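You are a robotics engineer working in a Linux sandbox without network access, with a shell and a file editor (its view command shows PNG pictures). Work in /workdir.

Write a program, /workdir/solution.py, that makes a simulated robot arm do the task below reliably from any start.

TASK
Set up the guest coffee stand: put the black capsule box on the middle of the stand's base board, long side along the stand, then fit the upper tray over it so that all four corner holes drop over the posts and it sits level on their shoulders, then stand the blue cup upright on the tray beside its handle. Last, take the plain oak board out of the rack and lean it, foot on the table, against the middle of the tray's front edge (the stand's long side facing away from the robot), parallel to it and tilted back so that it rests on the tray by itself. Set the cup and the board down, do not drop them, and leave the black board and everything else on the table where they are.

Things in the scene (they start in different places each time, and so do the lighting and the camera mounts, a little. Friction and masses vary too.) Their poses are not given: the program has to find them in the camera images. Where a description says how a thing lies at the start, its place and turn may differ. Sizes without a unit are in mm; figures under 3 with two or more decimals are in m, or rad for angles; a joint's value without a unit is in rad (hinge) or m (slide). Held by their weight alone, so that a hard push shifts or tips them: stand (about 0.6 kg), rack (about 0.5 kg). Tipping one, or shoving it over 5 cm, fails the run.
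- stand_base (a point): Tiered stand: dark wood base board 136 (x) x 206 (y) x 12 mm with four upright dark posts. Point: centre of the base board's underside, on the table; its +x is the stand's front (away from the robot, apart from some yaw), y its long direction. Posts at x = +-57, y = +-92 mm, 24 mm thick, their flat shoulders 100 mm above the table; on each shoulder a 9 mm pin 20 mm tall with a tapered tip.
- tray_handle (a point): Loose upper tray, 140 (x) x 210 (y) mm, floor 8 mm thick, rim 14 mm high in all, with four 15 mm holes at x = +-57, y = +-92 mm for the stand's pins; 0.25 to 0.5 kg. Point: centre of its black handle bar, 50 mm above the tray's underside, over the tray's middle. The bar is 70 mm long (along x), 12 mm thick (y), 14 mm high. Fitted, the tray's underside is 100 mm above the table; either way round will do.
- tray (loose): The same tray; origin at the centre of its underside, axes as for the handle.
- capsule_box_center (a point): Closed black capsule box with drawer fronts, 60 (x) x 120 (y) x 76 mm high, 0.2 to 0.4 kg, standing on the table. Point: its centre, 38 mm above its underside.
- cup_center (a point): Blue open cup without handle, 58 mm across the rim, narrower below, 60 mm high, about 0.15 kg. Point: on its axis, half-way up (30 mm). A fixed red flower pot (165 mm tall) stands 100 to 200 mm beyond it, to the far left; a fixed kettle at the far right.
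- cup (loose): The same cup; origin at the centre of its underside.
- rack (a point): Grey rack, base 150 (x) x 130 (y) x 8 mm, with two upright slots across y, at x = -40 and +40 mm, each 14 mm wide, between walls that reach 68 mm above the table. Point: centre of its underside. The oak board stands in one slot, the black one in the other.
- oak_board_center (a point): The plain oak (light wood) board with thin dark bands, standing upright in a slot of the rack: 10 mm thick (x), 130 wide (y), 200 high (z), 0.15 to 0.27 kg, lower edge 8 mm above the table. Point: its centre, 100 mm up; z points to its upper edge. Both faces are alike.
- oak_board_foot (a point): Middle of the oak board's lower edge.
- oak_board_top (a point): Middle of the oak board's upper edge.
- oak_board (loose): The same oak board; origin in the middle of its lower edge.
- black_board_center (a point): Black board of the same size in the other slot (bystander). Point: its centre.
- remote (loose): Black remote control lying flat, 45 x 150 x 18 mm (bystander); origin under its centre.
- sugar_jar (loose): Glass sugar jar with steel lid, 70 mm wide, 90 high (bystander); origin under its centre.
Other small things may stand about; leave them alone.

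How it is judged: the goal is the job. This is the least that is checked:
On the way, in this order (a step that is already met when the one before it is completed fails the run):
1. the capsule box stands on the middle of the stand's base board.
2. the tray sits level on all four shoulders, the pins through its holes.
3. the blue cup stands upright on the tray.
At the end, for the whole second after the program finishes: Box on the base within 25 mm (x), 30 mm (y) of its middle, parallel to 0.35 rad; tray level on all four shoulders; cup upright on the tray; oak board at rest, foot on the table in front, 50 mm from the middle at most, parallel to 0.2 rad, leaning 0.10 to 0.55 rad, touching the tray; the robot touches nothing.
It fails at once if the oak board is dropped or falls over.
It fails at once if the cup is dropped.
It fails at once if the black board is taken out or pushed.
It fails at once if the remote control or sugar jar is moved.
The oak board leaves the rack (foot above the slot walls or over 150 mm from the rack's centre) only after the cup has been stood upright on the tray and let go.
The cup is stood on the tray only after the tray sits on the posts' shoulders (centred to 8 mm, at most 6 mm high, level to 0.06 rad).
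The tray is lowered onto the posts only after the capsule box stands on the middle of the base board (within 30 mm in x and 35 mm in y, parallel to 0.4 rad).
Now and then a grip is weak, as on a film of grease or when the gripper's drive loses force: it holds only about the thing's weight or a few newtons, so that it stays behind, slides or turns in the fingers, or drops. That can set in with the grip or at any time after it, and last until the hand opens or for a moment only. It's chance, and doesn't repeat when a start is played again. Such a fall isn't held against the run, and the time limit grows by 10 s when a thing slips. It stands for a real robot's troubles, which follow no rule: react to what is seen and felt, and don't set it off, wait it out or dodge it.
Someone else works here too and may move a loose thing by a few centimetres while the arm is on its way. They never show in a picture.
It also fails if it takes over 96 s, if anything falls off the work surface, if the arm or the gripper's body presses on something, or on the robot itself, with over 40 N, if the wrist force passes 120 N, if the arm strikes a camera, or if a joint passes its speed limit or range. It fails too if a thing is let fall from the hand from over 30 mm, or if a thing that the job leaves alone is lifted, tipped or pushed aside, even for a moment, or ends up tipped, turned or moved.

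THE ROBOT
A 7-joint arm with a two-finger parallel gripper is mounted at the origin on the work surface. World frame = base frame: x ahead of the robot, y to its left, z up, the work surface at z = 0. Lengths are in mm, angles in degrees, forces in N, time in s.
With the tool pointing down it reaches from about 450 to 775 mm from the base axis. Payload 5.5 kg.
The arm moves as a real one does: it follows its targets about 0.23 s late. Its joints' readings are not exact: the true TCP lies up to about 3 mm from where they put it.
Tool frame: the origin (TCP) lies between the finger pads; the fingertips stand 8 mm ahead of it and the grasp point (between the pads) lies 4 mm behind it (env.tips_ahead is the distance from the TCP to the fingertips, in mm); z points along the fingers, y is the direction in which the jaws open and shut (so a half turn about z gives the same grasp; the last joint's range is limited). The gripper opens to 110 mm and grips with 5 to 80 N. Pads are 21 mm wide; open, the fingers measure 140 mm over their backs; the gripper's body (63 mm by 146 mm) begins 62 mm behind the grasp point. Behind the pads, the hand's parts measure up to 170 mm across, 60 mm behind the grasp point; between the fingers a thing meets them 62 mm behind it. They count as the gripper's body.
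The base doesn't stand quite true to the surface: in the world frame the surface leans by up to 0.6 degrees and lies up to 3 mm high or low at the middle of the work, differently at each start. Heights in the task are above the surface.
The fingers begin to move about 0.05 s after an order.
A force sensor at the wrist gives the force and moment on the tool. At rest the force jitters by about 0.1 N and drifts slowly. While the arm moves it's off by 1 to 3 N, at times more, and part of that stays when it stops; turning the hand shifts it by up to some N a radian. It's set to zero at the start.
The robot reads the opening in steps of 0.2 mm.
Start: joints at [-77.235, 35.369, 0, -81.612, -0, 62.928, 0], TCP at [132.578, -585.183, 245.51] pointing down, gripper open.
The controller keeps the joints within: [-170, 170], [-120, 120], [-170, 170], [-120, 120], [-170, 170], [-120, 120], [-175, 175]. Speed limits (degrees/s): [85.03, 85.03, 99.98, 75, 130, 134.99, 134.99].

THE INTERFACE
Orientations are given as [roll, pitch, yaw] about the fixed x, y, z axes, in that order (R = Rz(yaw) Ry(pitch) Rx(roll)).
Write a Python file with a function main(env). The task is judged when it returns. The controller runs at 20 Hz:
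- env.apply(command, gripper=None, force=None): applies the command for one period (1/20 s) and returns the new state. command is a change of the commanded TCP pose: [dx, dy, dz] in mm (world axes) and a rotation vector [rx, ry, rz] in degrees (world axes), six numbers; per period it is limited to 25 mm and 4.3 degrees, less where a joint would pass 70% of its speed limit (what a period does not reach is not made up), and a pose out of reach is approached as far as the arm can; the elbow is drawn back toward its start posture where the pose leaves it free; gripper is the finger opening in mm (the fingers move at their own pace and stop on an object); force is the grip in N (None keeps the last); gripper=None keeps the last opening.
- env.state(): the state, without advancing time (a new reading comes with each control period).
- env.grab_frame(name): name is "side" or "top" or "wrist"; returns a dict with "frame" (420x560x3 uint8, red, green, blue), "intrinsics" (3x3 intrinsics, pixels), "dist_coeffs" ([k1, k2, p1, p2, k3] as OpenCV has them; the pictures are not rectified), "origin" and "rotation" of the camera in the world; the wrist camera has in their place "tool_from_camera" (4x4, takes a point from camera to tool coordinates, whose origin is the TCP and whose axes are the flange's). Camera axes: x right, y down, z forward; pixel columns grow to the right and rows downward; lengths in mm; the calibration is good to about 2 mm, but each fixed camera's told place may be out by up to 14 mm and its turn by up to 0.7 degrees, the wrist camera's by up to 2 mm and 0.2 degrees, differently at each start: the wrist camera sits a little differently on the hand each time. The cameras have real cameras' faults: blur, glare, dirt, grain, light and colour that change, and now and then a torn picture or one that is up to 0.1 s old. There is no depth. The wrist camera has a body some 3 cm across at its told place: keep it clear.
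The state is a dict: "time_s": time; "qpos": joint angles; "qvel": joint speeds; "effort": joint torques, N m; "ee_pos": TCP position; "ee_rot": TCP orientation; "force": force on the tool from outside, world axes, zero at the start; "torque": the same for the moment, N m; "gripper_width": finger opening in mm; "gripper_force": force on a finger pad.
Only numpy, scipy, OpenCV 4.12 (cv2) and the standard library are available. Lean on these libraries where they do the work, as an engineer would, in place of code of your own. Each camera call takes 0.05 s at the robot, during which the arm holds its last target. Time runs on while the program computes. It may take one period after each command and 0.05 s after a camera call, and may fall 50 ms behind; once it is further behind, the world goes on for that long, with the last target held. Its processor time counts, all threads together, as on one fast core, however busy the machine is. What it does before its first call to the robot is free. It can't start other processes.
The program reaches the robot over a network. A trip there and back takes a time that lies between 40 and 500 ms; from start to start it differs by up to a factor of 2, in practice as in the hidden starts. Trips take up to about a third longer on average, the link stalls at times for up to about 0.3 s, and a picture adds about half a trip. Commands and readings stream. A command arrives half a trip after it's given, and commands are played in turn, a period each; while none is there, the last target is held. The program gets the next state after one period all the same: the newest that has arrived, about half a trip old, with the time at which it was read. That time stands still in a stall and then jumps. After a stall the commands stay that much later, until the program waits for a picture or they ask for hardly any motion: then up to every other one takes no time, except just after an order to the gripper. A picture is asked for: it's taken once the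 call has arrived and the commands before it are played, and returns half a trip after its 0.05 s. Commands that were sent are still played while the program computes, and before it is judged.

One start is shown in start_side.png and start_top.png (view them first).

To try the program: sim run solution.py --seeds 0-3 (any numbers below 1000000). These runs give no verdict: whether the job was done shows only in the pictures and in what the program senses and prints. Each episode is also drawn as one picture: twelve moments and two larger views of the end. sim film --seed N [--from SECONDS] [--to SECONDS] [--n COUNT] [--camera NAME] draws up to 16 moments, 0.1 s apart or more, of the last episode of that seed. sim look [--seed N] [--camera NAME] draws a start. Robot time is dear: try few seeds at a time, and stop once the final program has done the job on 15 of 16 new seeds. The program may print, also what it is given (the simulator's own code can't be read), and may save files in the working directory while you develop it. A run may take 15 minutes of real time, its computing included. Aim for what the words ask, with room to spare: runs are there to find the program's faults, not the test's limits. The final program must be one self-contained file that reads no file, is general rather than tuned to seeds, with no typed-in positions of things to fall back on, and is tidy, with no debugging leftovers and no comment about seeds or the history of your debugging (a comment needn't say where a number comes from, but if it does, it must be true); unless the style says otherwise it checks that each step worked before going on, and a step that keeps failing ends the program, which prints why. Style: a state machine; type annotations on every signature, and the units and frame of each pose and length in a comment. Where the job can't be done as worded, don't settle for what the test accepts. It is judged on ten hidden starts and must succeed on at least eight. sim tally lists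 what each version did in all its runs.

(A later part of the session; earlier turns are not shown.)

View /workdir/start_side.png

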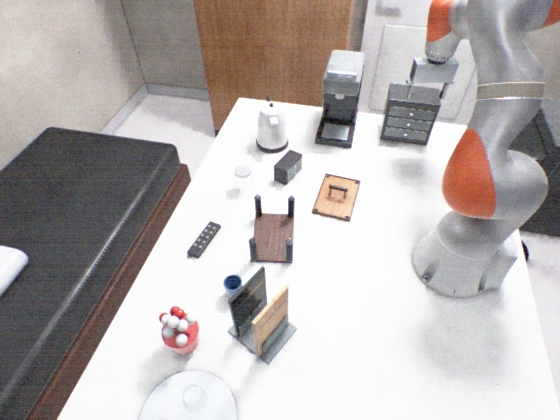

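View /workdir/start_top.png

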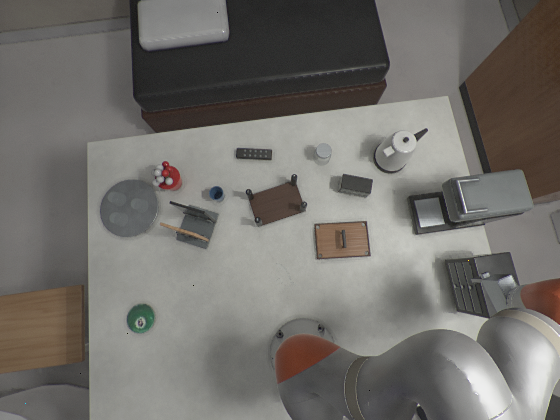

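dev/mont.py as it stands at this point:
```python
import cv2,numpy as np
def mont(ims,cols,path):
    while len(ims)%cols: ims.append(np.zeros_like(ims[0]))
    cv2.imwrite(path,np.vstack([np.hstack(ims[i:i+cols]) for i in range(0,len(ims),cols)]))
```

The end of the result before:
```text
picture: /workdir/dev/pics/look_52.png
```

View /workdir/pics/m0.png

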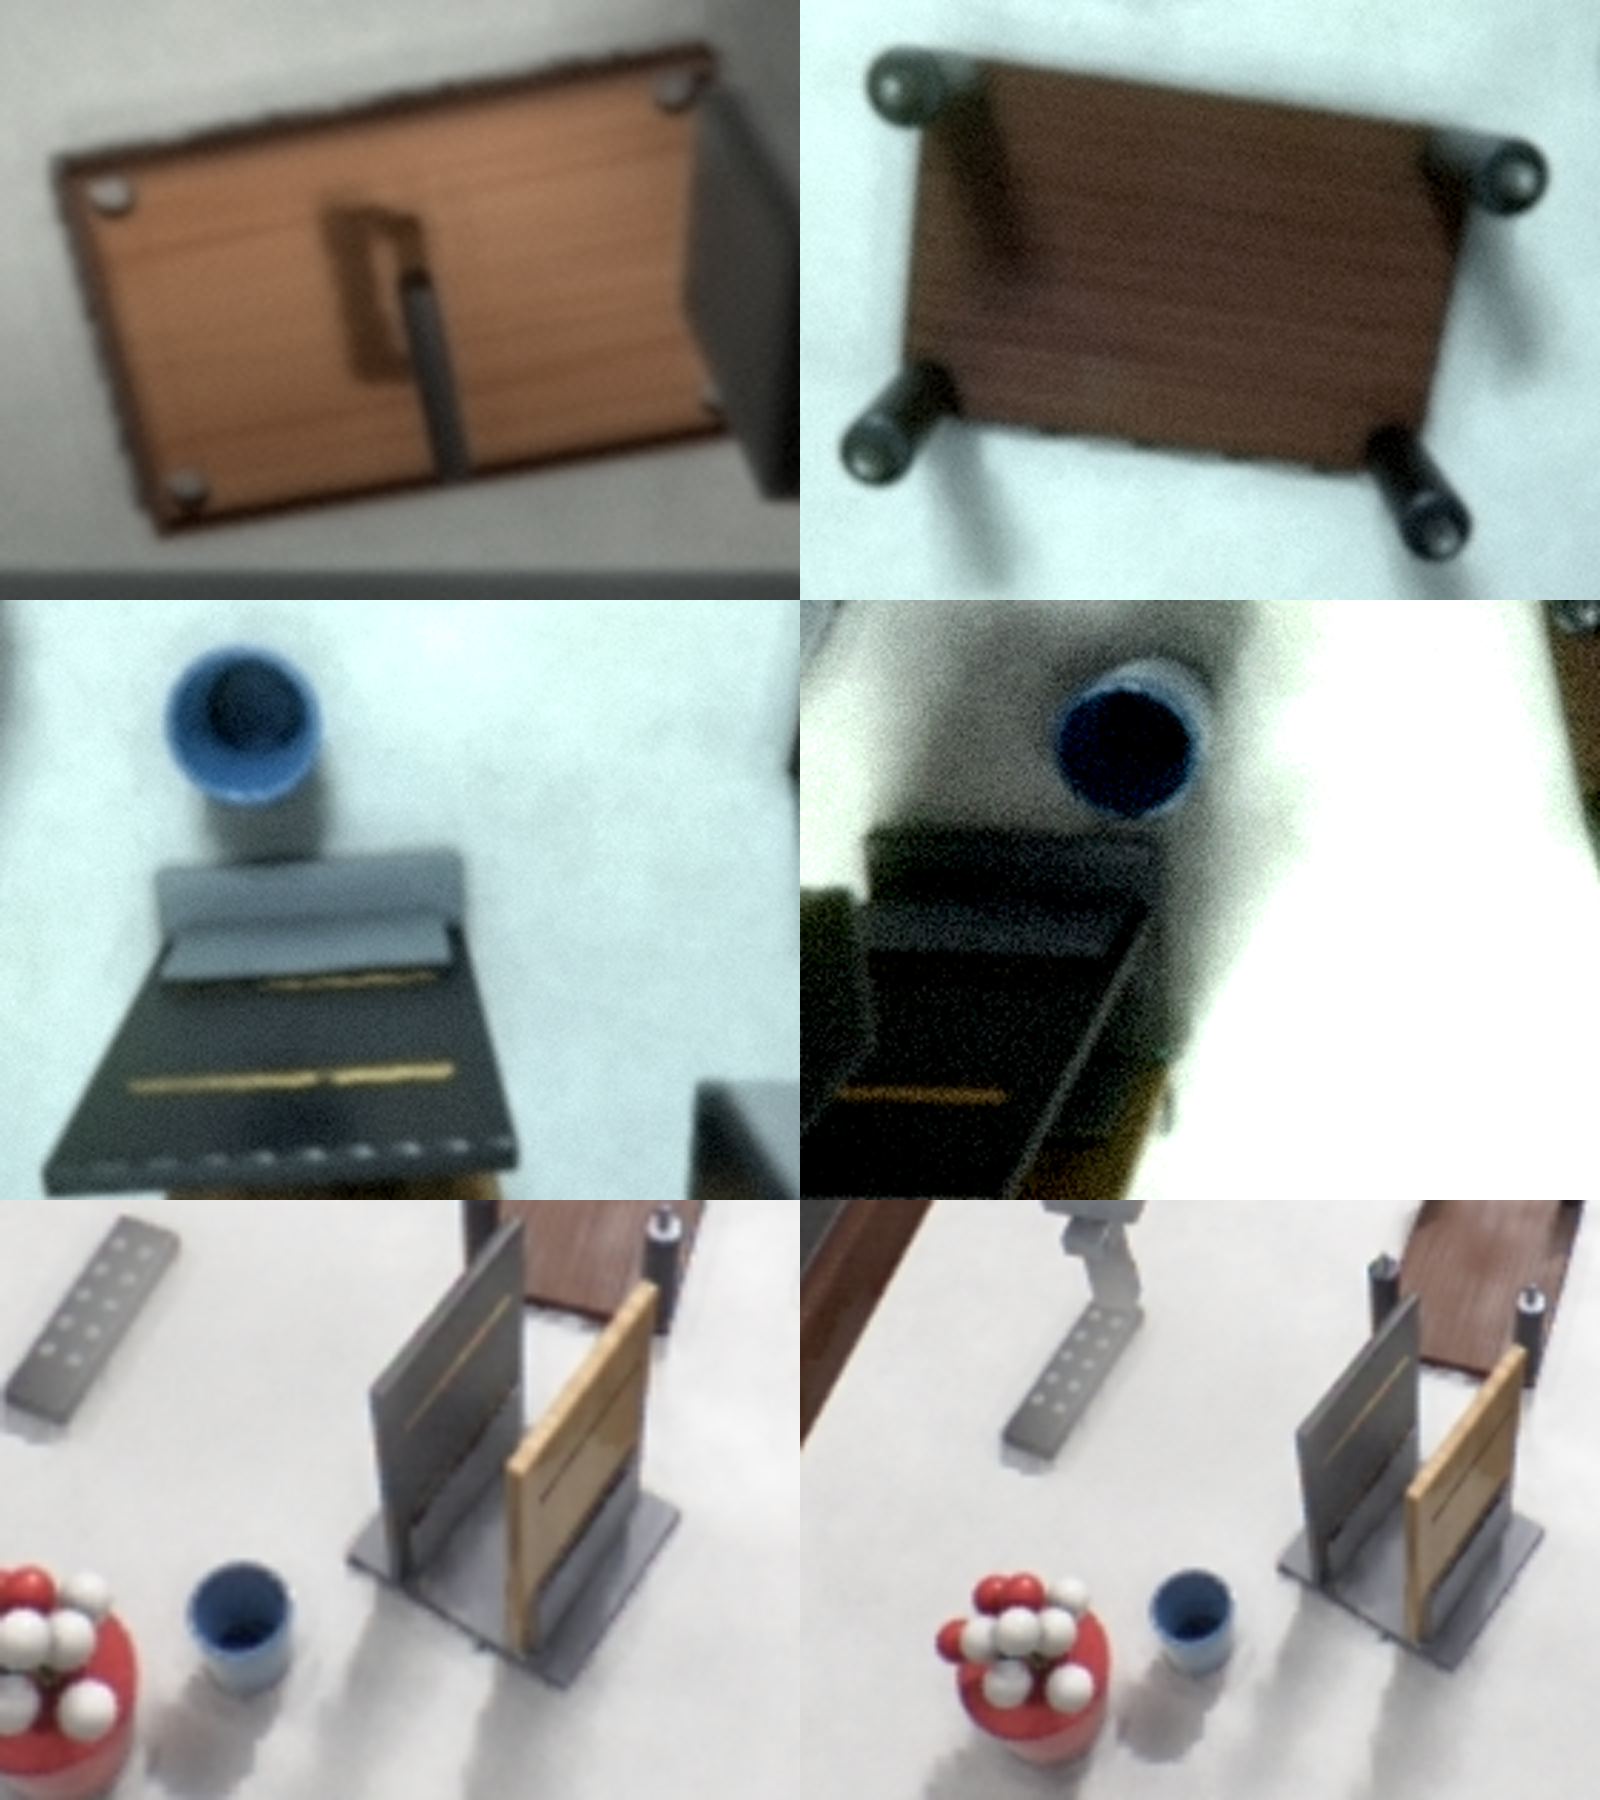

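```bash
cd /workdir; rm -rf dev/pics; cat > dev/p1_vision.py <<'E'
"""Set up the guest coffee stand: capsule box, upper tray, blue cup, leaning oak board.

Units: mm, s and N; angles in rad unless a name or comment says degrees.
A pose is a 4x4 matrix that takes points from a thing's own frame to the world (the robot's base
frame), unless its comment names another frame. A thing's own frame has its origin in the middle
of its underside, z up, and x and y as in the task text.

Things are found by fitting edge models to pictures: roughly with the fixed cameras, exactly with
the wrist camera. The job is a state machine (class Job) in which every state checks its result.
"""
from __future__ import annotations

from dataclasses import dataclass
from enum import Enum, auto
from typing import Any, Callable, Sequence

import cv2
import numpy as np
from scipy.spatial.transform import Rotation

Array = np.ndarray
UP = np.array([0.0, 0.0, 1.0])

# ---------------------------------------------------------------------------------------- geometry


def pose(position: Sequence[float] = (0, 0, 0), rotvec: Sequence[float] = (0, 0, 0)) -> Array:
    """Pose from a position (mm) and a rotation vector (rad), both in the parent frame."""
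    matrix = np.eye(4)
    matrix[:3, :3] = cv2.Rodrigues(np.array(rotvec, float))[0]
    matrix[:3, 3] = position
    return matrix


def pose_from_rpy(position: Array, rpy_deg: Array) -> Array:
    """Pose from a position (mm) and the interface's roll, pitch and yaw (degrees)."""
    return pose(position, Rotation.from_euler("xyz", rpy_deg, degrees=True).as_rotvec())


def upright(position: Sequence[float], yaw: float) -> Array:
    """Level pose at a position (mm, parent frame), turned by yaw (rad) about z."""
    return pose(position, (0, 0, yaw))


def shifted(frame: Array, offset: Sequence[float]) -> Array:
    """The pose moved by an offset (mm, axes of the parent frame)."""
    return pose(offset) @ frame


def inverse(frame: Array) -> Array:
    return np.linalg.inv(frame)


def transform(frame: Array, points: Array) -> Array:
    """Points (mm) of the pose's own frame, given in its parent frame."""
    return points @ frame[:3, :3].T + frame[:3, 3]


def yaw_of(frame: Array) -> float:
    return float(np.arctan2(frame[1, 0], frame[0, 0]))


def tilt_of(frame: Array) -> float:
    """Angle (rad) between the pose's z axis and its parent's."""
    return float(np.arccos(np.clip(frame[2, 2], -1, 1)))


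def wrap(angle: float, period: float = 2 * np.pi) -> float:
    return (angle + period / 2) % period - period / 2


def turn_between(start: Array, end: Array) -> Array:
    """Rotation vector (rad, parent axes) that takes the one orientation to the other."""
    return Rotation.from_matrix(end[:3, :3] @ start[:3, :3].T).as_rotvec()


def distance(first: Array, second: Array) -> float:
    """Distance (mm) between the origins of two poses."""
    return float(np.linalg.norm(first[:3, 3] - second[:3, 3]))


# ------------------------------------------------------------------------------------ shape models

# Picture channels; a part is brighter than its surroundings in the channel that it names.
DARK, NOT_RED, WARM, BLUE = range(4)
UNSEEN = -1  # for parts that only hide others


@dataclass
class Shape:
    """Convex solids and samples of their edges; everything in mm in the thing's own frame."""
    solids: list[Array]  # per solid, its faces as rows [outward normal, offset]
    points: Array        # places of the edge samples
    tangents: Array
    normals: Array       # normals of the two faces that meet at each sample
    channels: Array

    def __add__(self, other: Shape) -> Shape:
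        return Shape(self.solids + other.solids,
                     *(np.concatenate([getattr(self, name), getattr(other, name)])
                       for name in ("points", "tangents", "normals", "channels")))

    def placed(self, frame: Array) -> Shape:
        """The same shape, given in the parent frame of the pose."""
        back, turn = inverse(frame), frame[:3, :3].T
        return Shape([faces @ back for faces in self.solids], transform(frame, self.points),
                     self.tangents @ turn, self.normals @ turn, self.channels)


def sample_edges(edges: list[tuple[Array, ...]], solids: list[Array], channel: int) -> Shape:
    """Shape from edges (start, end, normal, normal), sampled about every 6 mm."""
    points, tangents, normals = [], [], []
    for start, end, first, second in edges:
        length = np.linalg.norm(end - start)
        count = max(1, round(length / 6))
        points += [start + (end - start) * (i + 0.5) / count for i in range(count)]
        tangents += [(end - start) / length] * count
        normals += [(first, second)] * count
    return Shape(solids, np.array(points), np.array(tangents), np.array(normals),
                 np.full(len(points), channel))


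def prism(low: Array, high: Array, channel: int) -> Shape:
    """Convex solid between two level, anticlockwise rings of corners (mm)."""
    sides = np.cross(np.roll(low, -1, 0) - low, high - low)
    sides /= np.linalg.norm(sides, axis=1, keepdims=True)
    faces = np.vstack([np.c_[sides, -np.sum(sides * low, 1)],
                       [0, 0, -1, low[0, 2]], [0, 0, 1, -high[0, 2]]])
    edges = []
    for i in range(len(low)):
        edges += [(low[i - 1], low[i], sides[i - 1], -UP), (high[i - 1], high[i], sides[i - 1], UP),
                  (low[i], high[i], sides[i - 1], sides[i])]
    return sample_edges(edges, [faces], channel)


def rectangle(x: float, y: float, z: float, size_x: float, size_y: float) -> Array:
    corners = np.array([[-1, -1, 0], [1, -1, 0], [1, 1, 0], [-1, 1, 0]]) / 2
    return corners * (size_x, size_y, 0) + (x, y, z)


def circle(x: float, y: float, z: float, radius: float, count: int = 16) -> Array:
    angles = np.arange(count) * 2 * np.pi / count
    return np.c_[np.cos(angles), np.sin(angles), np.zeros(count)] * radius + (x, y, z)


def block(size_x: float, size_y: float, low: float, high: float, channel: int,
          x: float = 0, y: float = 0) -> Shape:
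    return prism(rectangle(x, y, low, size_x, size_y), rectangle(x, y, high, size_x, size_y), channel)


def cylinder(radius: float, low: float, high: float, channel: int,
             x: float = 0, y: float = 0) -> Shape:
    return prism(circle(x, y, low, radius), circle(x, y, high, radius), channel)


def marking(ring: Array, channel: int, sign: float = 1) -> Shape:
    """Outline of a level patch; sign -1 if it is the surroundings that show in the channel."""
    edges = []
    for i in range(len(ring)):
        outward = np.cross(ring[i] - ring[i - 1], UP)
        outward *= sign * 0.01 / np.linalg.norm(outward)
        edges.append((ring[i - 1], ring[i], outward + UP, outward - UP))
    return sample_edges(edges, [], channel)


def joined(parts: Sequence[Shape]) -> Shape:
    return sum(parts[1:], parts[0])


# Sizes in mm, in each thing's own frame.
POSTS = [(x, y) for x in (-57, 57) for y in (-92, 92)]
BASE_TOP, SHOULDER, PIN_TOP = 12.0, 100.0, 120.0
TRAY_FLOOR, TRAY_RIM, TRAY_FRONT, HANDLE = 8.0, 14.0, 70.0, 50.0
BOX_HEIGHT, CUP_HEIGHT, BOARD_HEIGHT, BOARD_THICKNESS = 76.0, 60.0, 200.0, 10.0
SLOT_X, RACK_FLOOR, RACK_WALL = 40.0, 8.0, 68.0

STAND = joined([block(136, 206, 0, BASE_TOP, DARK)]
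               + [cylinder(12.1, BASE_TOP, SHOULDER, DARK, x, y) for x, y in POSTS]
               + [cylinder(4.5, SHOULDER, PIN_TOP - 3, UNSEEN, x, y) for x, y in POSTS])
TRAY = joined([block(139, 209, 0, TRAY_FLOOR - 0.5, UNSEEN),
               block(70, 12, HANDLE - 7, HANDLE + 7, NOT_RED),
               marking(rectangle(0, 0, TRAY_FLOOR, 132, 202), NOT_RED, -1)]
              + [block(4, 210, 0, TRAY_RIM, NOT_RED, x=x) for x in (-68, 68)]
              + [block(140, 4, 0, TRAY_RIM, NOT_RED, y=y) for y in (-103, 103)]
              + [marking(circle(x, y, TRAY_FLOOR, 7.5, 8), WARM, -1) for x, y in POSTS])
BOX = block(60, 120, 0, BOX_HEIGHT, DARK)
CUP = joined([prism(circle(0, 0, 0, 22), circle(0, 0, CUP_HEIGHT - 1, 28), UNSEEN),
              marking(circle(0, 0, CUP_HEIGHT, 28.5, 32), BLUE),
              marking(circle(0, 0, CUP_HEIGHT, 27, 32), NOT_RED)])
OAK = block(BOARD_THICKNESS, 130, 0, BOARD_HEIGHT, WARM)
REMOTE = block(45, 150, 0, 18, DARK)
POT = cylinder(60, 0, 170, UNSEEN)


def rack_shape(oak_side: float) -> Shape:
    """The rack with the black board only; the oak board's slot is at x = oak_side * SLOT_X."""
    walls = [block(5, 110, RACK_FLOOR, RACK_WALL, UNSEEN, x=slot + wall)
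             for slot in (-SLOT_X, SLOT_X) for wall in (-9.5, 9.5)]
    black = block(BOARD_THICKNESS, 130, RACK_FLOOR, RACK_FLOOR + BOARD_HEIGHT, NOT_RED,
                  x=-oak_side * SLOT_X)
    return joined([block(150, 130, 0, RACK_FLOOR, DARK), black] + walls)


def oak_slot(oak_side: float) -> Array:
    """Pose of the oak board in the rack's frame."""
    return pose((oak_side * SLOT_X, 0, RACK_FLOOR))


def hand_shape(opening: float) -> Shape:
    """Fingers and gripper body in the tool frame, a little generous, at an opening (mm)."""
    fingers = [prism(rectangle(0, side * (opening / 2 + 12), -66, 34, 28),
                     rectangle(0, side * (opening / 2 + 7), 9, 24, 17), UNSEEN) for side in (-1, 1)]
    return joined(fingers + [block(66, 170, -150, -62, UNSEEN)])


# ------------------------------------------------------------------------------------------ vision


def hidden(solids: list[Array], eye: Array, points: Array) -> Array:
    """Which points lie behind a solid as seen from the eye (all in one frame, mm)."""
    if not solids or not len(points):
        return np.zeros(len(points), bool)
    faces = np.vstack(solids)
    starts = np.cumsum([0] + [len(solid) for solid in solids[:-1]])
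    at_eye = faces[:, :3] @ eye + faces[:, 3] + 0.3  # shrunk, so that no solid hides its own edges
    rate = (points - eye) @ faces[:, :3].T
    crossing = -at_eye / np.where(np.abs(rate) < 1e-9, 1e-9, rate)
    enter = np.maximum.reduceat(np.where(rate <= -1e-9, crossing, 0), starts, axis=1)
    leave = np.minimum.reduceat(np.where(rate > -1e-9, crossing, 1), starts, axis=1)
    return np.any(enter < np.minimum(leave, 1), axis=1)


@dataclass
class Fit:
    pose: Array     # world pose of the thing
    quality: float  # share of its visible outline that lies on matching edges
    count: int      # number of visible edge samples


class View:
    """One picture, undistorted and split into channels, with its camera's world pose."""

    def __init__(self, picture: dict[str, Any], camera: Array, blind: Sequence[Array] = ()) -> None:
        self.matrix = np.asarray(picture["intrinsics"], float)
        self.camera = camera
        self.blind = list(blind)  # solids (world frame) that block the view
        self.projection = self.matrix @ inverse(camera)[:3]
        frame = picture["frame"]
        if np.any(picture["dist_coeffs"]):
            frame = cv2.undistort(frame, self.matrix, np.asarray(picture["dist_coeffs"], float))
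        self.height, self.width = frame.shape[:2]
        # The table is the brightest large thing in view, so it sets the gain and the white.
        pixels = frame[::6, ::6].reshape(-1, 3).astype(np.float32)
        brightness = pixels.sum(1)
        white = np.median(pixels[brightness >= np.percentile(brightness, 65)], axis=0)
        colour = cv2.GaussianBlur(frame, (0, 0), 0.8).astype(np.float32)
        red, green, blue = (plane / max(level, 1) for plane, level in zip(cv2.split(colour), white))
        warmth = cv2.GaussianBlur((red - blue) / (red + blue + 0.15), (0, 0), 0.8)
        self.channels = [-(green + blue) / 2, -red, warmth, -warmth]
        self.redness = (red - np.maximum(green, blue)) / (red + 0.15)
        self.slope_maps: dict[int, Array] = {}

    def project(self, points: Array) -> Array:
        """Pixel (column, row) of world points (mm)."""
        scaled = points @ self.projection[:, :3].T + self.projection[:, 3]
        return scaled[..., :2] / np.maximum(scaled[..., 2:], 1.0)

    def pixels_per_mm(self, point: Array) -> float:
        return float(self.matrix[0, 0] / np.linalg.norm(point - self.camera[:3, 3]))

    def outline(self, shape: Shape, frame: Array) -> tuple[Array, Array, Array]:
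        """Visible outline of a shape at a world pose: world points, outward pixel normals, channels."""
        eye = transform(inverse(frame), self.camera[:3, 3])
        facing = np.einsum("nkd,nd->nk", shape.normals, eye - shape.points) > 0
        keep = np.flatnonzero((facing[:, 0] != facing[:, 1]) & (shape.channels != UNSEEN))
        keep = keep[~hidden(shape.solids, eye, shape.points[keep])]
        points = transform(frame, shape.points[keep])
        pixels = self.project(points)
        inside = np.all((pixels > 5) & (pixels < (self.width - 6, self.height - 6)), axis=1)
        inside &= ~hidden(self.blind, self.camera[:3, 3], points)
        keep, points, pixels = keep[inside], points[inside], pixels[inside]
        along = self.project(points + shape.tangents[keep] @ frame[:3, :3].T) - pixels
        outward = self.project(points + shape.normals[keep].sum(1) @ frame[:3, :3].T) - pixels
        normals = along[:, ::-1] * (1, -1) / (np.linalg.norm(along, axis=1, keepdims=True) + 1e-9)
        normals *= np.sign(np.sum(normals * outward, 1, keepdims=True))
        return points, normals, shape.channels[keep]

    def slopes(self, shrink: int) -> Array:
        """Softly normalised gradients [channel, row, column, 2] of the picture shrunk by a factor."""
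        if shrink not in self.slope_maps:
            maps = []
            for channel in self.channels[:BLUE]:
                small = cv2.resize(channel, None, fx=1 / shrink, fy=1 / shrink,
                                   interpolation=cv2.INTER_AREA)
                dx, dy = (cv2.Sobel(small, cv2.CV_32F, *order, scale=1 / 8) for order in ((1, 0), (0, 1)))
                size = cv2.magnitude(dx, dy) + 0.04
                maps.append(cv2.GaussianBlur(cv2.merge([dx / size, dy / size]), (0, 0), 0.7))
            self.slope_maps[shrink] = np.stack(maps + [-maps[WARM]])
        return self.slope_maps[shrink]

    def search(self, shape: Shape, guess: Array, reach: float, yaw_reach: float) -> Array:
        """Best pose on a level grid within reach (mm) and yaw_reach (rad) of a world pose."""
        scale = self.pixels_per_mm(transform(guess, shape.points.mean(0)))
        shrink = int(np.clip(round(3 * scale), 1, 6))
        slopes = self.slopes(shrink)
        rows, columns = slopes.shape[1:3]
        steps = np.linspace(-reach, reach, 2 * int(np.ceil(reach * scale / shrink / 1.6)) + 1)
        offsets = np.stack(np.meshgrid(steps, steps, [0.0]), -1).reshape(-1, 3)
        best_score, best = -np.inf, guess
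        for yaw in np.linspace(-yaw_reach, yaw_reach, 2 * int(np.ceil(yaw_reach / 0.13)) + 1):
            turned = upright(guess[:3, 3], yaw) @ shifted(guess, -guess[:3, 3])
            points, normals, channels = self.outline(shape, turned)
            if len(points) < 8:
                continue
            some = np.linspace(0, len(points) - 1, min(len(points), 70)).astype(int)
            pixels = (self.project(points[some] + offsets[:, None]) + 0.5) / shrink
            column = np.clip(pixels[..., 0], 0, columns - 1).astype(int)
            row = np.clip(pixels[..., 1], 0, rows - 1).astype(int)
            found = slopes.reshape(-1, 2).take((channels[some] * rows + row) * columns + column, 0)
            scores = -found.reshape(len(offsets), -1) @ normals[some].ravel() / len(some)
            if scores.max() > best_score:
                best_score, best = scores.max(), shifted(turned, offsets[scores.argmax()])
        return best

    def edges(self, pixels: Array, normals: Array, channels: Array, reach: float) -> tuple[Array, Array]:
        """Offset (pixels, along the normal) and strength of the best edge near each sample."""
        steps = np.arange(-reach - 1, reach + 1.01, 0.5)
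        places = (pixels[:, None] + normals[:, None] * steps[:, None]).astype(np.float32)
        along = (normals[:, None, ::-1] * (1, -1)).astype(np.float32)
        profiles = np.zeros(places.shape[:2])
        for channel in np.unique(channels):
            mine = channels == channel
            for side in (-1.5, 0, 1.5):
                profiles[mine] += cv2.remap(self.channels[channel], places[mine] + side * along[mine],
                                            None, cv2.INTER_LINEAR, borderMode=cv2.BORDER_REPLICATE) / 3
        fall, steps = profiles[:, :-2] - profiles[:, 2:], steps[1:-1]
        peaks = (fall[:, 1:-1] >= fall[:, :-2]) & (fall[:, 1:-1] > fall[:, 2:])
        merit = np.where(peaks, fall[:, 1:-1], 0) * np.exp(-0.5 * (steps[1:-1] / reach) ** 2)
        rows, index = np.arange(len(fall)), merit.argmax(1) + 1
        before, peak, after = (fall[rows, index + k] for k in (-1, 0, 1))
        between = np.clip(0.5 * (after - before) / (2 * peak - before - after + 1e-9), -1, 1)
        return steps[index] + 0.5 * between, np.where(merit.max(1) > 0, peak, 0)

    def refine(self, shape: Shape, start: Array, spread: Sequence[float]) -> Fit:
        """Robust edge fit near a world pose.

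        spread: how far the pose may be off, along (mm) and about (rad) the world axes.
        """
        frame, moved = start.copy(), np.zeros(6)
        stiffness = np.diag(1 / np.square(spread))
        widest = float(np.clip(round(6 * self.pixels_per_mm(transform(start, shape.points.mean(0)))), 3, 12))
        for reach in (widest, max(3.0, widest // 2), 3.0, 2.5):
            points, normals, channels = self.outline(shape, frame)
            if len(points) < 8:
                return Fit(start, 0.0, len(points))
            pixels = self.project(points)
            offsets, strengths = self.edges(pixels, normals, channels, reach)
            pull = np.stack([np.sum((self.project(points + axis) - pixels) * normals, 1)
                             for axis in np.eye(3)], 1)
            jacobian = np.c_[pull, np.cross(points - frame[:3, 3], pull)]
            trust = strengths ** 2 / (strengths ** 2 + 0.02 ** 2)
            step = np.zeros(6)
            for tolerance in (reach, reach / 2, reach / 3.5, reach / 3.5):
                weights = 0.4 * trust / (1 + ((offsets - jacobian @ step) / tolerance) ** 2) ** 2
                step = np.linalg.solve(jacobian.T @ (jacobian * weights[:, None]) + stiffness,
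                                       jacobian.T @ (weights * offsets) - stiffness @ moved)
            moved += step
            frame = pose(frame[:3, 3] + step[:3], step[3:]) @ shifted(frame, -frame[:3, 3])
        agreement = np.exp(-0.5 * ((offsets - jacobian @ step) / (0.8 + widest / 10)) ** 2)
        return Fit(frame, float(np.mean(trust * agreement)), len(points))

    def find(self, shape: Shape, guess: Array, reach: float, yaw_reach: float,
             spread: Sequence[float]) -> Fit:
        return self.refine(shape, self.search(shape, guess, reach, yaw_reach), spread)

    def blobs(self, image: Array, height: float, size: float, count: int) -> list[Array]:
        """World places (mm, on the table) of the strongest spots of a size (mm) at a height (mm)."""
        cell = 5.0  # mm
        x, y = np.meshgrid(np.arange(200, 1000, cell), np.arange(-700, 700, cell))
        pixels = self.project(np.stack([x, y, np.full_like(x, height)], -1)).astype(np.float32)
        flat = cv2.remap(image, pixels, None, cv2.INTER_LINEAR, borderMode=cv2.BORDER_REPLICATE)
        width = int(size / cell) | 1
        response = cv2.blur(flat, (width, width)) - cv2.blur(flat, (2 * width + 9,) * 2)
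        peaks = response == cv2.dilate(response, np.ones((width, width), np.uint8))
        peaks &= (np.hypot(x, y) > WORK_RADII[0]) & (np.hypot(x, y) < WORK_RADII[1]) & (np.abs(y) < 1.3 * x)
        order = np.argsort(-response[peaks])[:count]
        return [np.array([x[peaks][i], y[peaks][i], 0.0]) for i in order]


WORK_RADII = (390.0, 930.0)  # mm from the base axis: where things are looked for
# How far a pose may be off before a fit: x, y, z (mm), then about x, y, z (rad), world axes.
FLAT = (20, 20, 0.1, 1e-3, 1e-3, 0.2)
STANDING = (20, 20, 3, 0.006, 0.006, 0.2)
ROUND = (20, 20, 0.5, 1e-3, 1e-3, 1e-3)


def discover(top: View, side: View, shapes: Sequence[Shape], image: Array, height: float, size: float,
             yaw_reach: float, taken: Sequence[Array]) -> tuple[int, Fit]:
    """Index and rough fit of the shape that both fixed cameras see best, away from taken poses."""
    best = 0, Fit(np.eye(4), 0.0, 0)
    spread = FLAT if yaw_reach else ROUND
    spots = [spot for spot in top.blobs(image, height, size, 8)
             if all(np.linalg.norm((spot - other[:3, 3])[:2]) > 65 for other in taken)]
    for spot in spots[:4]:
        for index, shape in enumerate(shapes):
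            fit = top.find(shape, pose(spot), 55 if len(shapes) > 1 else 35, yaw_reach, spread)
            if (2 * fit.quality + 1) / 3 > best[1].quality:
                fit.quality = (2 * fit.quality + side.find(shape, fit.pose, 35, 0, spread).quality) / 3
                if fit.quality > best[1].quality:
                    best = index, fit
    return best

E
cat > dev/viz.py <<'E'
import cv2,numpy as np
from mont import mont
COL=[(0,255,0),(0,255,255),(0,0,255),(255,0,255)]
def draw(frame,v,items,k=2,pic=None):
    if pic is not None and np.any(pic['dist_coeffs']): frame=cv2.undistort(frame,pic['intrinsics'],pic['dist_coeffs'])
    g=min(6,220/np.percentile(frame,95))
    im=cv2.resize(np.clip(frame[...,::-1]*g,0,255).astype('u1'),None,fx=k,fy=k,interpolation=cv2.INTER_CUBIC)
    for sh,T,txt in items:
        p,n,c=v.outline(sh,T)
        for u,ci in zip(v.project(p),c): cv2.circle(im,tuple(int(round(a*16)) for a in (u+.5)*k-.5),14,COL[ci],-1,cv2.LINE_AA,4)
        u=v.project(T[:3,3])*k
        cv2.putText(im,txt,(int(np.clip(u[0],0,480*k)),int(np.clip(u[1],20,400*k))),0,0.5,(255,255,0),1,cv2.LINE_AA)
    return im
E
cat > dev/t1.py <<'E'
from p1_vision import *
from viz import *
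import pickle,glob,time
def fixed(f): return View(f,pose_from_rpy(f['origin'],f['rotation']))
def survey(top,side):
    r={}
    racks=[rack_shape(s)+OAK.placed(oak_slot(s)) for s in (-1,1)]
    r['tray']=(TRAY,discover(top,side,[TRAY],top.channels[WARM],10,110,np.pi/2,[])[1])
    tk=lambda:[f.pose for s,f in r.values()]
    r['stand']=(STAND,discover(top,side,[STAND],top.channels[DARK]+top.channels[WARM],10,110,.75,tk())[1])
    i,f=discover(top,side,racks,top.channels[DARK],50,110,.75,tk()); r['rack']=(racks[i],f)
    r['cup']=(CUP,discover(top,side,[CUP],top.channels[BLUE],60,40,0,[])[1])
    r['box']=(BOX,discover(top,side,[BOX],top.channels[DARK],50,60,np.pi/2,tk())[1])
    r['rem']=(REMOTE,discover(top,side,[REMOTE],top.channels[DARK],15,45,np.pi/2,tk())[1])
    return r
if __name__=='__main__':
  ims=[]
  for p in sorted(glob.glob('../data/sv_*')):
    D=pickle.load(open(p,'rb'))[0]
    t=time.process_time(); top,side=fixed(D[0][1]),fixed(D[1][1]); r=survey(top,side); print('t',time.process_time()-t)
    for k,(s,f) in r.items(): print(k,np.round(f.pose[:3,3]),round(yaw_of(f.pose),2),round(f.quality,2))
    print('pot',top.blobs(top.redness,80,70,3))
    for n,f,s in D[2:5]:
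        T=pose_from_rpy(s['ee_pos'],s['ee_rot']); t=time.process_time()
        v=View(f,T@f['tool_from_camera'],hand_shape(110).placed(T).solids); it=[]
        for k,(sh,g) in r.items():
            if len(v.outline(sh,g.pose)[0])<25: continue
            ft=v.find(sh,g.pose,45,0 if k=='cup' else .2,ROUND if k=='cup' else STANDING); it.append((sh,ft.pose,f'{k} {ft.quality:.2f}'))
            print('   ',k,np.round(ft.pose[:3,3],1),round(yaw_of(ft.pose),3),round(ft.quality,2),ft.count)
        print('   t',time.process_time()-t)
        h=hand_shape(110); h.channels[:]=0; v.blind=[]
        ims.append(draw(f['frame'],v,it+[(h,T,'')],1.25))
  mont(ims,3,'../pics/m0.png')
E
cd dev; export OMP_NUM_THREADS=1 OPENBLAS_NUM_THREADS=1; python3 t1.py
```

View /workdir/pics/m0.png

```text
t 1.273782825
tray [ 304. -325.   -0.] -1.36 0.28
stand [657. -19.  -0.] -0.13 0.79
rack [490. 285.  -0.] 0.08 0.75
cup [630. 312.  -0.] 0.0 0.78
box [ 610. -314.   -0.] -0.39 0.73
rem [811.  59.   0.] -0.29 0.86
pot [array([685., 450.,   0.]), array([ 330., -275.,    0.]), array([ 350., -390.,    0.])]
    tray [ 3.068e+02 -3.196e+02  1.000e-01] -1.379 0.5 72
    stand [ 6.623e+02 -1.710e+01  3.000e-01] -0.147 0.52 157
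    box [ 613.9 -313.8   -1.9] -0.414 0.66 86
   t 0.10052256400000004
    stand [ 6.599e+02 -1.440e+01  2.000e-01] -0.144 0.76 273
    rack [4.953e+02 2.932e+02 1.000e-01] 0.087 0.55 64
    box [ 6.115e+02 -3.113e+02 -1.000e-01] -0.398 0.77 51
    rem [8.05e+02 5.90e+01 1.00e-01] -0.299 0.74 45
   t 0.11206716399999994
    stand [656.5 -15.7  -1.6] -0.147 0.55 141
    rack [492.9 291.8  -1.7] 0.098 0.66 145
    cup [635.7 317.2  -0. ] 0.0 0.48 64
   t 0.08419969500000013
t 1.1386619800000002
tray [452. 131.  -0.] -0.25 0.29
stand [ 333. -266.    0.] -0.22 0.45
rack [382. 343.   0.] -0.02 0.64
cup [667. 171.  -0.] -0.0 0.67
box [ 525. -188.   -0.] 0.26 0.7
rem [738. 137.  -0.] -0.47 0.88
pot [array([715., 430.,   0.]), array([ 360., -200.,    0.]), array([ 345., -310.,    0.])]
    tray [486.5 141.8   0. ] -0.346 0.26 48
    stand [ 3.628e+02 -2.665e+02  2.000e-01] -0.232 0.61 85
    box [ 538.4 -178.2    1. ] 0.157 0.58 86
   t 0.0788822950000001
    tray [ 4.745e+02  1.342e+02 -3.000e-01] -0.24 0.3 180
    cup [690.6 171.3   0. ] 0.0 0.44 64
    box [ 5.347e+02 -1.725e+02  3.000e-01] 0.162 0.57 71
    rem [ 7.601e+02  1.381e+02 -6.000e-01] -0.464 0.65 71
   t 0.10674876900000019
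    tray [470.9 135.2  -3.7] -0.249 0.28 245
    rack [ 4.025e+02  3.506e+02 -1.000e-01] -0.013 0.56 77
    cup [686.1 172.9  -0. ] -0.0 0.46 64
    rem [7.581e+02 1.400e+02 2.000e-01] -0.489 0.76 47
   t 0.11100148700000023
t 1.2058746200000003
tray [ 469. -217.   -0.] -0.05 0.7
stand [565. 127.  -0.] 0.22 0.77
rack [403. 469.   0.] -0.02 0.63
cup [533. 399.  -0.] -0.0 0.77
box [ 609. -328.   -0.] -0.28 0.86
rem [763.  98.  -0.] -0.09 0.89
pot [array([720., 425.,   0.]), array([ 460., -260.,    0.]), array([ 465., -145.,    0.])]
    tray [ 484.9 -233.7    1.5] -0.061 0.68 309
    stand [5.819e+02 1.060e+02 5.000e-01] 0.265 0.61 83
    box [ 626.1 -348.8   -3.2] -0.301 0.73 86
   t 0.11785079000000032
    tray [ 480.6 -231.6   -2.3] -0.062 0.64 190
    stand [579.2 114.1  -1.9] 0.215 0.62 275
    box [ 6.243e+02 -3.471e+02  3.000e-01] -0.292 0.88 36
    rem [ 7.797e+02  8.190e+01 -1.000e-01] -0.093 0.83 72
   t 0.11958036899999946
    stand [576.4 114.3  -3.4] 0.219 0.66 280
    rack [414.9 439.1  -0. ] -0.037 0.52 71
    cup [543.5 387.   -0. ] -0.0 0.54 64
    rem [777.2  88.1  -0. ] -0.093 0.86 35
   t 0.10356008399999972
t 1.2379401250000006
tray [463. -11.  -0.] -0.08 0.38
stand [ 374. -339.    0.] 0.21 0.52
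rack [469. 250.  -0.] -0.37 0.76
cup [600. 351.  -0.] 0.0 0.77
box [ 644. -298.   -0.] 0.05 0.87
rem [761. 158.  -0.] -0.19 0.94
pot [array([675., 400.,   0.]), array([ 380., -265.,    0.]), array([ 365., -385.,    0.])]
    tray [472.2   7.    0. ] -0.086 0.33 162
    stand [ 3.883e+02 -3.212e+02 -3.000e-01] 0.198 0.47 88
    box [ 6.541e+02 -2.862e+02 -6.000e-01] 0.049 0.9 86
   t 0.09345614400000013
    tray [469.    7.3  -0.8] -0.087 0.33 190
    rack [4.815e+02 2.678e+02 3.000e-01] -0.365 0.71 71
    box [ 6.656e+02 -2.517e+02 -1.000e-01] 0.0 0.49 65
    rem [772.8 172.8  -2.4] -0.199 0.89 72
   t 0.10756072899999936
    tray [466.2   2.   -0. ] -0.096 0.32 140
    rack [477.6 266.1  -1.5] -0.398 0.54 154
    cup [608.6 368.7  -0. ] 0.0 0.48 64
    rem [ 7.701e+02  1.716e+02 -7.000e-01] -0.199 0.91 40
   t 0.08903159399999971
```

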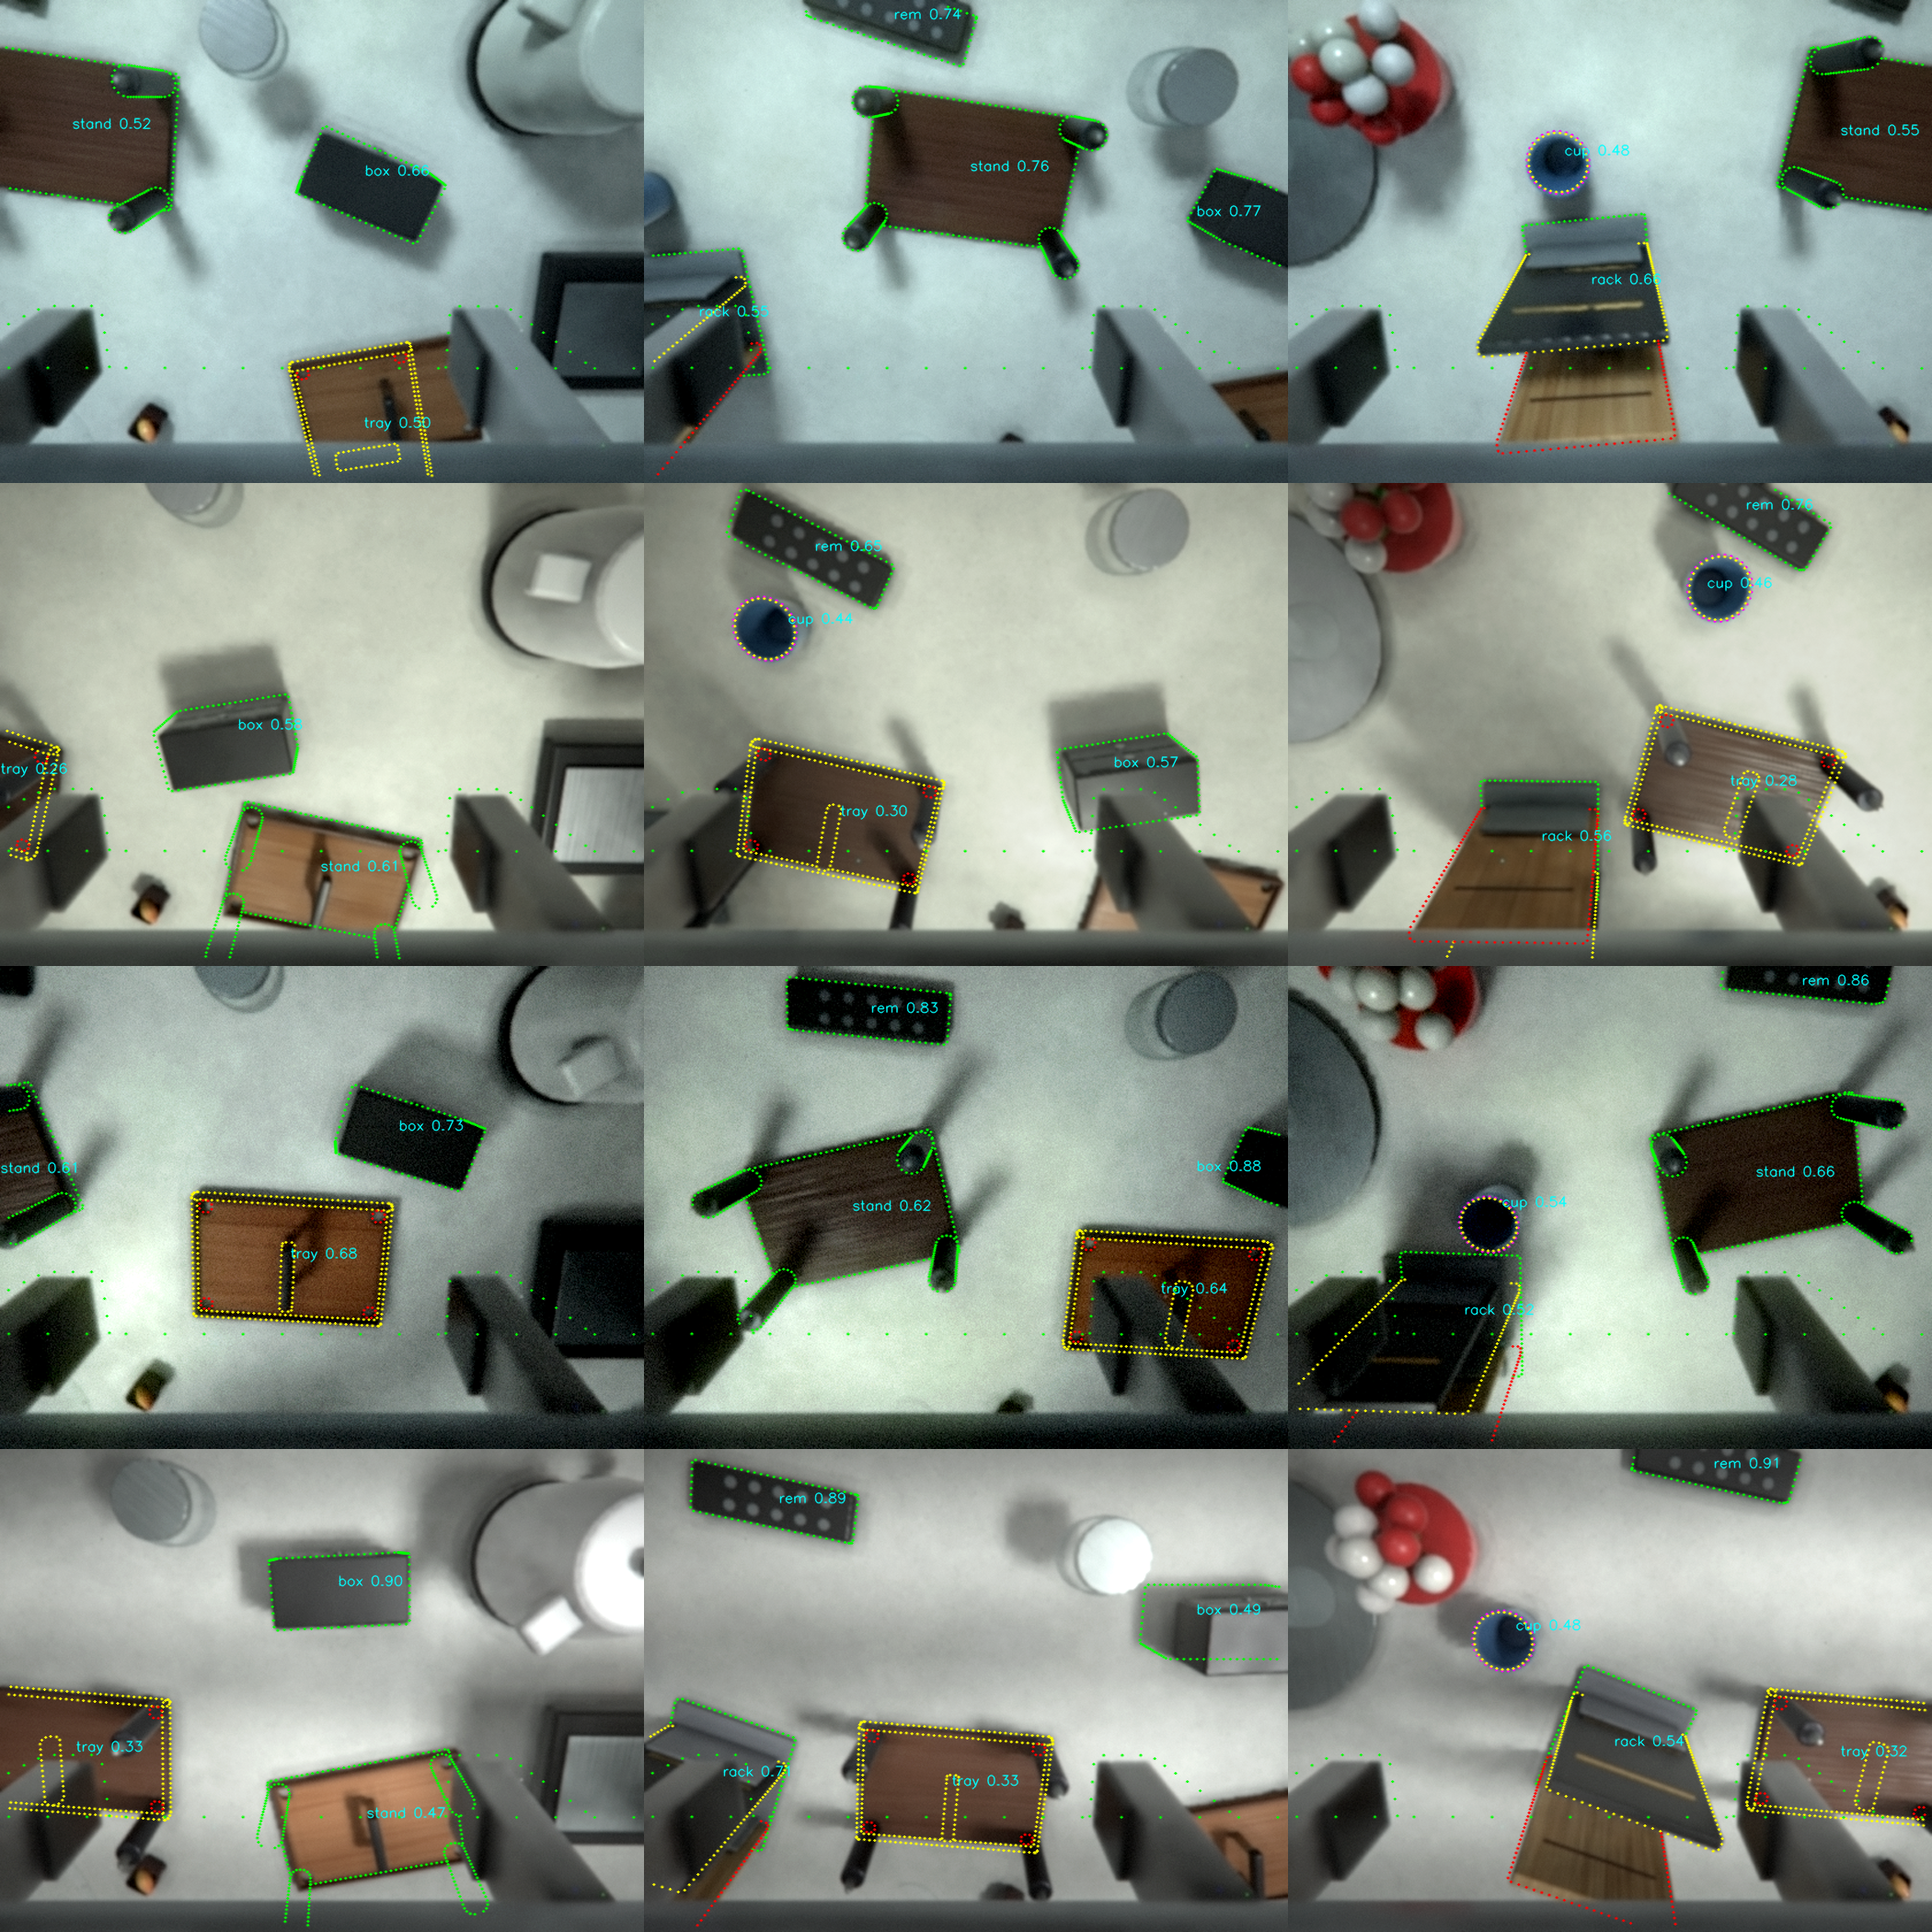

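```bash
cd /workdir/dev; python3 - <<'E'
s=open('p1_vision.py').read()
a=s.index('TRAY = joined'); b=s.index('BOX = block')
s=s[:a]+'''TRAY_ROUGH = joined([block(140, 210, 0, TRAY_RIM, DARK),
                     block(70, 12, HANDLE - 7, HANDLE + 7, NOT_RED)])
TRAY = TRAY_ROUGH + marking(rectangle(0, 0, TRAY_RIM, 132, 202), FINE_RED)
'''+s[b:]
s=s.replace("DARK, NOT_RED, WARM, BLUE = range(4)","# Edges in FINE_RED lie too near others for a coarse search and serve the final fit only.\nDARK, NOT_RED, WARM, BLUE, FINE_RED = range(5)")
s=s.replace("warmth, -warmth]","warmth, -warmth, red]")
s=s.replace("""            if len(points) < 8:
                continue
            some = np.linspace(0, len(points) - 1, min(len(points), 70)).astype(int)
""","""            some = np.flatnonzero(channels != FINE_RED)
            if len(some) < 8:
                continue
            some = some[np.linspace(0, len(some) - 1, min(len(some), 70)).astype(int)]
""")
s=s.replace('''def marking(ring: Array, channel: int, sign: float = 1) -> Shape:
    """Outline of a level patch; sign -1 if it is the surroundings that show in the channel."""''','''def marking(ring: Array, channel: int) -> Shape:
    """Outline of a level patch, from its anticlockwise ring of corners (mm)."""''').replace("sign * 0.01","0.01")
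s=s.replace("(390.0, 930.0)","(350.0, 930.0)").replace("block(66, 170, -150, -62, UNSEEN)","block(66, 170, -150, -74, UNSEEN)")
open('p1_vision.py','w').write(s)
s=open('t1.py').read()
a=s.index("    r['tray']"); b=s.index("    i,f=disc")
s=s[:a]+'''    tk=lambda:[f.pose for s,f in r.values()]
    r['stand']=(STAND,discover(top,side,[STAND],top.channels[DARK]+top.channels[WARM],10,110,.75,tk())[1])
    r['tray']=(TRAY,discover(top,side,[TRAY_ROUGH],top.channels[WARM],10,110,np.pi/2,tk())[1])
'''+s[b:]
s=s.replace("        print('   t'","""            if k in('cup','tray'):
                p,nn,c=v.outline(sh,ft.pose); o,st=v.edges(v.project(p),nn,c,4); print('       ',[(int(x),np.median(o[c==x]).round(2),np.median(st[c==x]).round(2)) for x in set(c)],v.pixels_per_mm(p[0]))
        print('   t'""")
open('t1.py','w').write(s)
E
export OMP_NUM_THREADS=1 OPENBLAS_NUM_THREADS=1; python3 t1.py | grep -v "rem\|rack\|box"
cat > probe0.py <<'E'
import pickle,time
def main(env):
    out=[(n,env.grab_frame(n),env.state()) for n in ('top','side')]
    pickle.dump((out,[]),open('/workdir/data/fx_%d.pkl'%(time.time()*1000%1e9),'wb'))
E
cd ..; sim run dev/probe0.py --seeds 17-36 | grep -c ran
```

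```text
t 1.2929665529999999
stand [657. -19.  -0.] -0.13 0.79
tray [ 344. -351.    0.] 0.2 0.91
cup [630. 312.  -0.] 0.0 0.78
pot [array([685., 450.,   0.]), array([ 330., -275.,    0.]), array([ 350., -390.,    0.])]
    stand [ 6.623e+02 -1.710e+01  3.000e-01] -0.147 0.52 157
    tray [ 3.475e+02 -3.468e+02 -2.000e-01] 0.192 0.65 98
        [(0, np.float64(0.08), np.float64(0.12)), (1, np.float64(0.0), np.float64(0.05)), (4, np.float64(-1.85), np.float64(0.05))] 0.7265075589651592
   t 0.10628653700000013
20
Traceback (most recent call last):
  File "/workdir/dev/t1.py", line 34, in <module>
    ims.append(draw(f['frame'],v,it+[(h,T,'')],1.25))
               ~~~~^^^^^^^^^^^^^^^^^^^^^^^^^^^^^^^^^
  File "/workdir/dev/viz.py", line 10, in draw
    for u,ci in zip(v.project(p),c): cv2.circle(im,tuple(int(round(a*16)) for a in (u+.5)*k-.5),14,COL[ci],-1,cv2.LINE_AA,4)
                                                                                                   ~~~^^^^
IndexError: list index out of range
```

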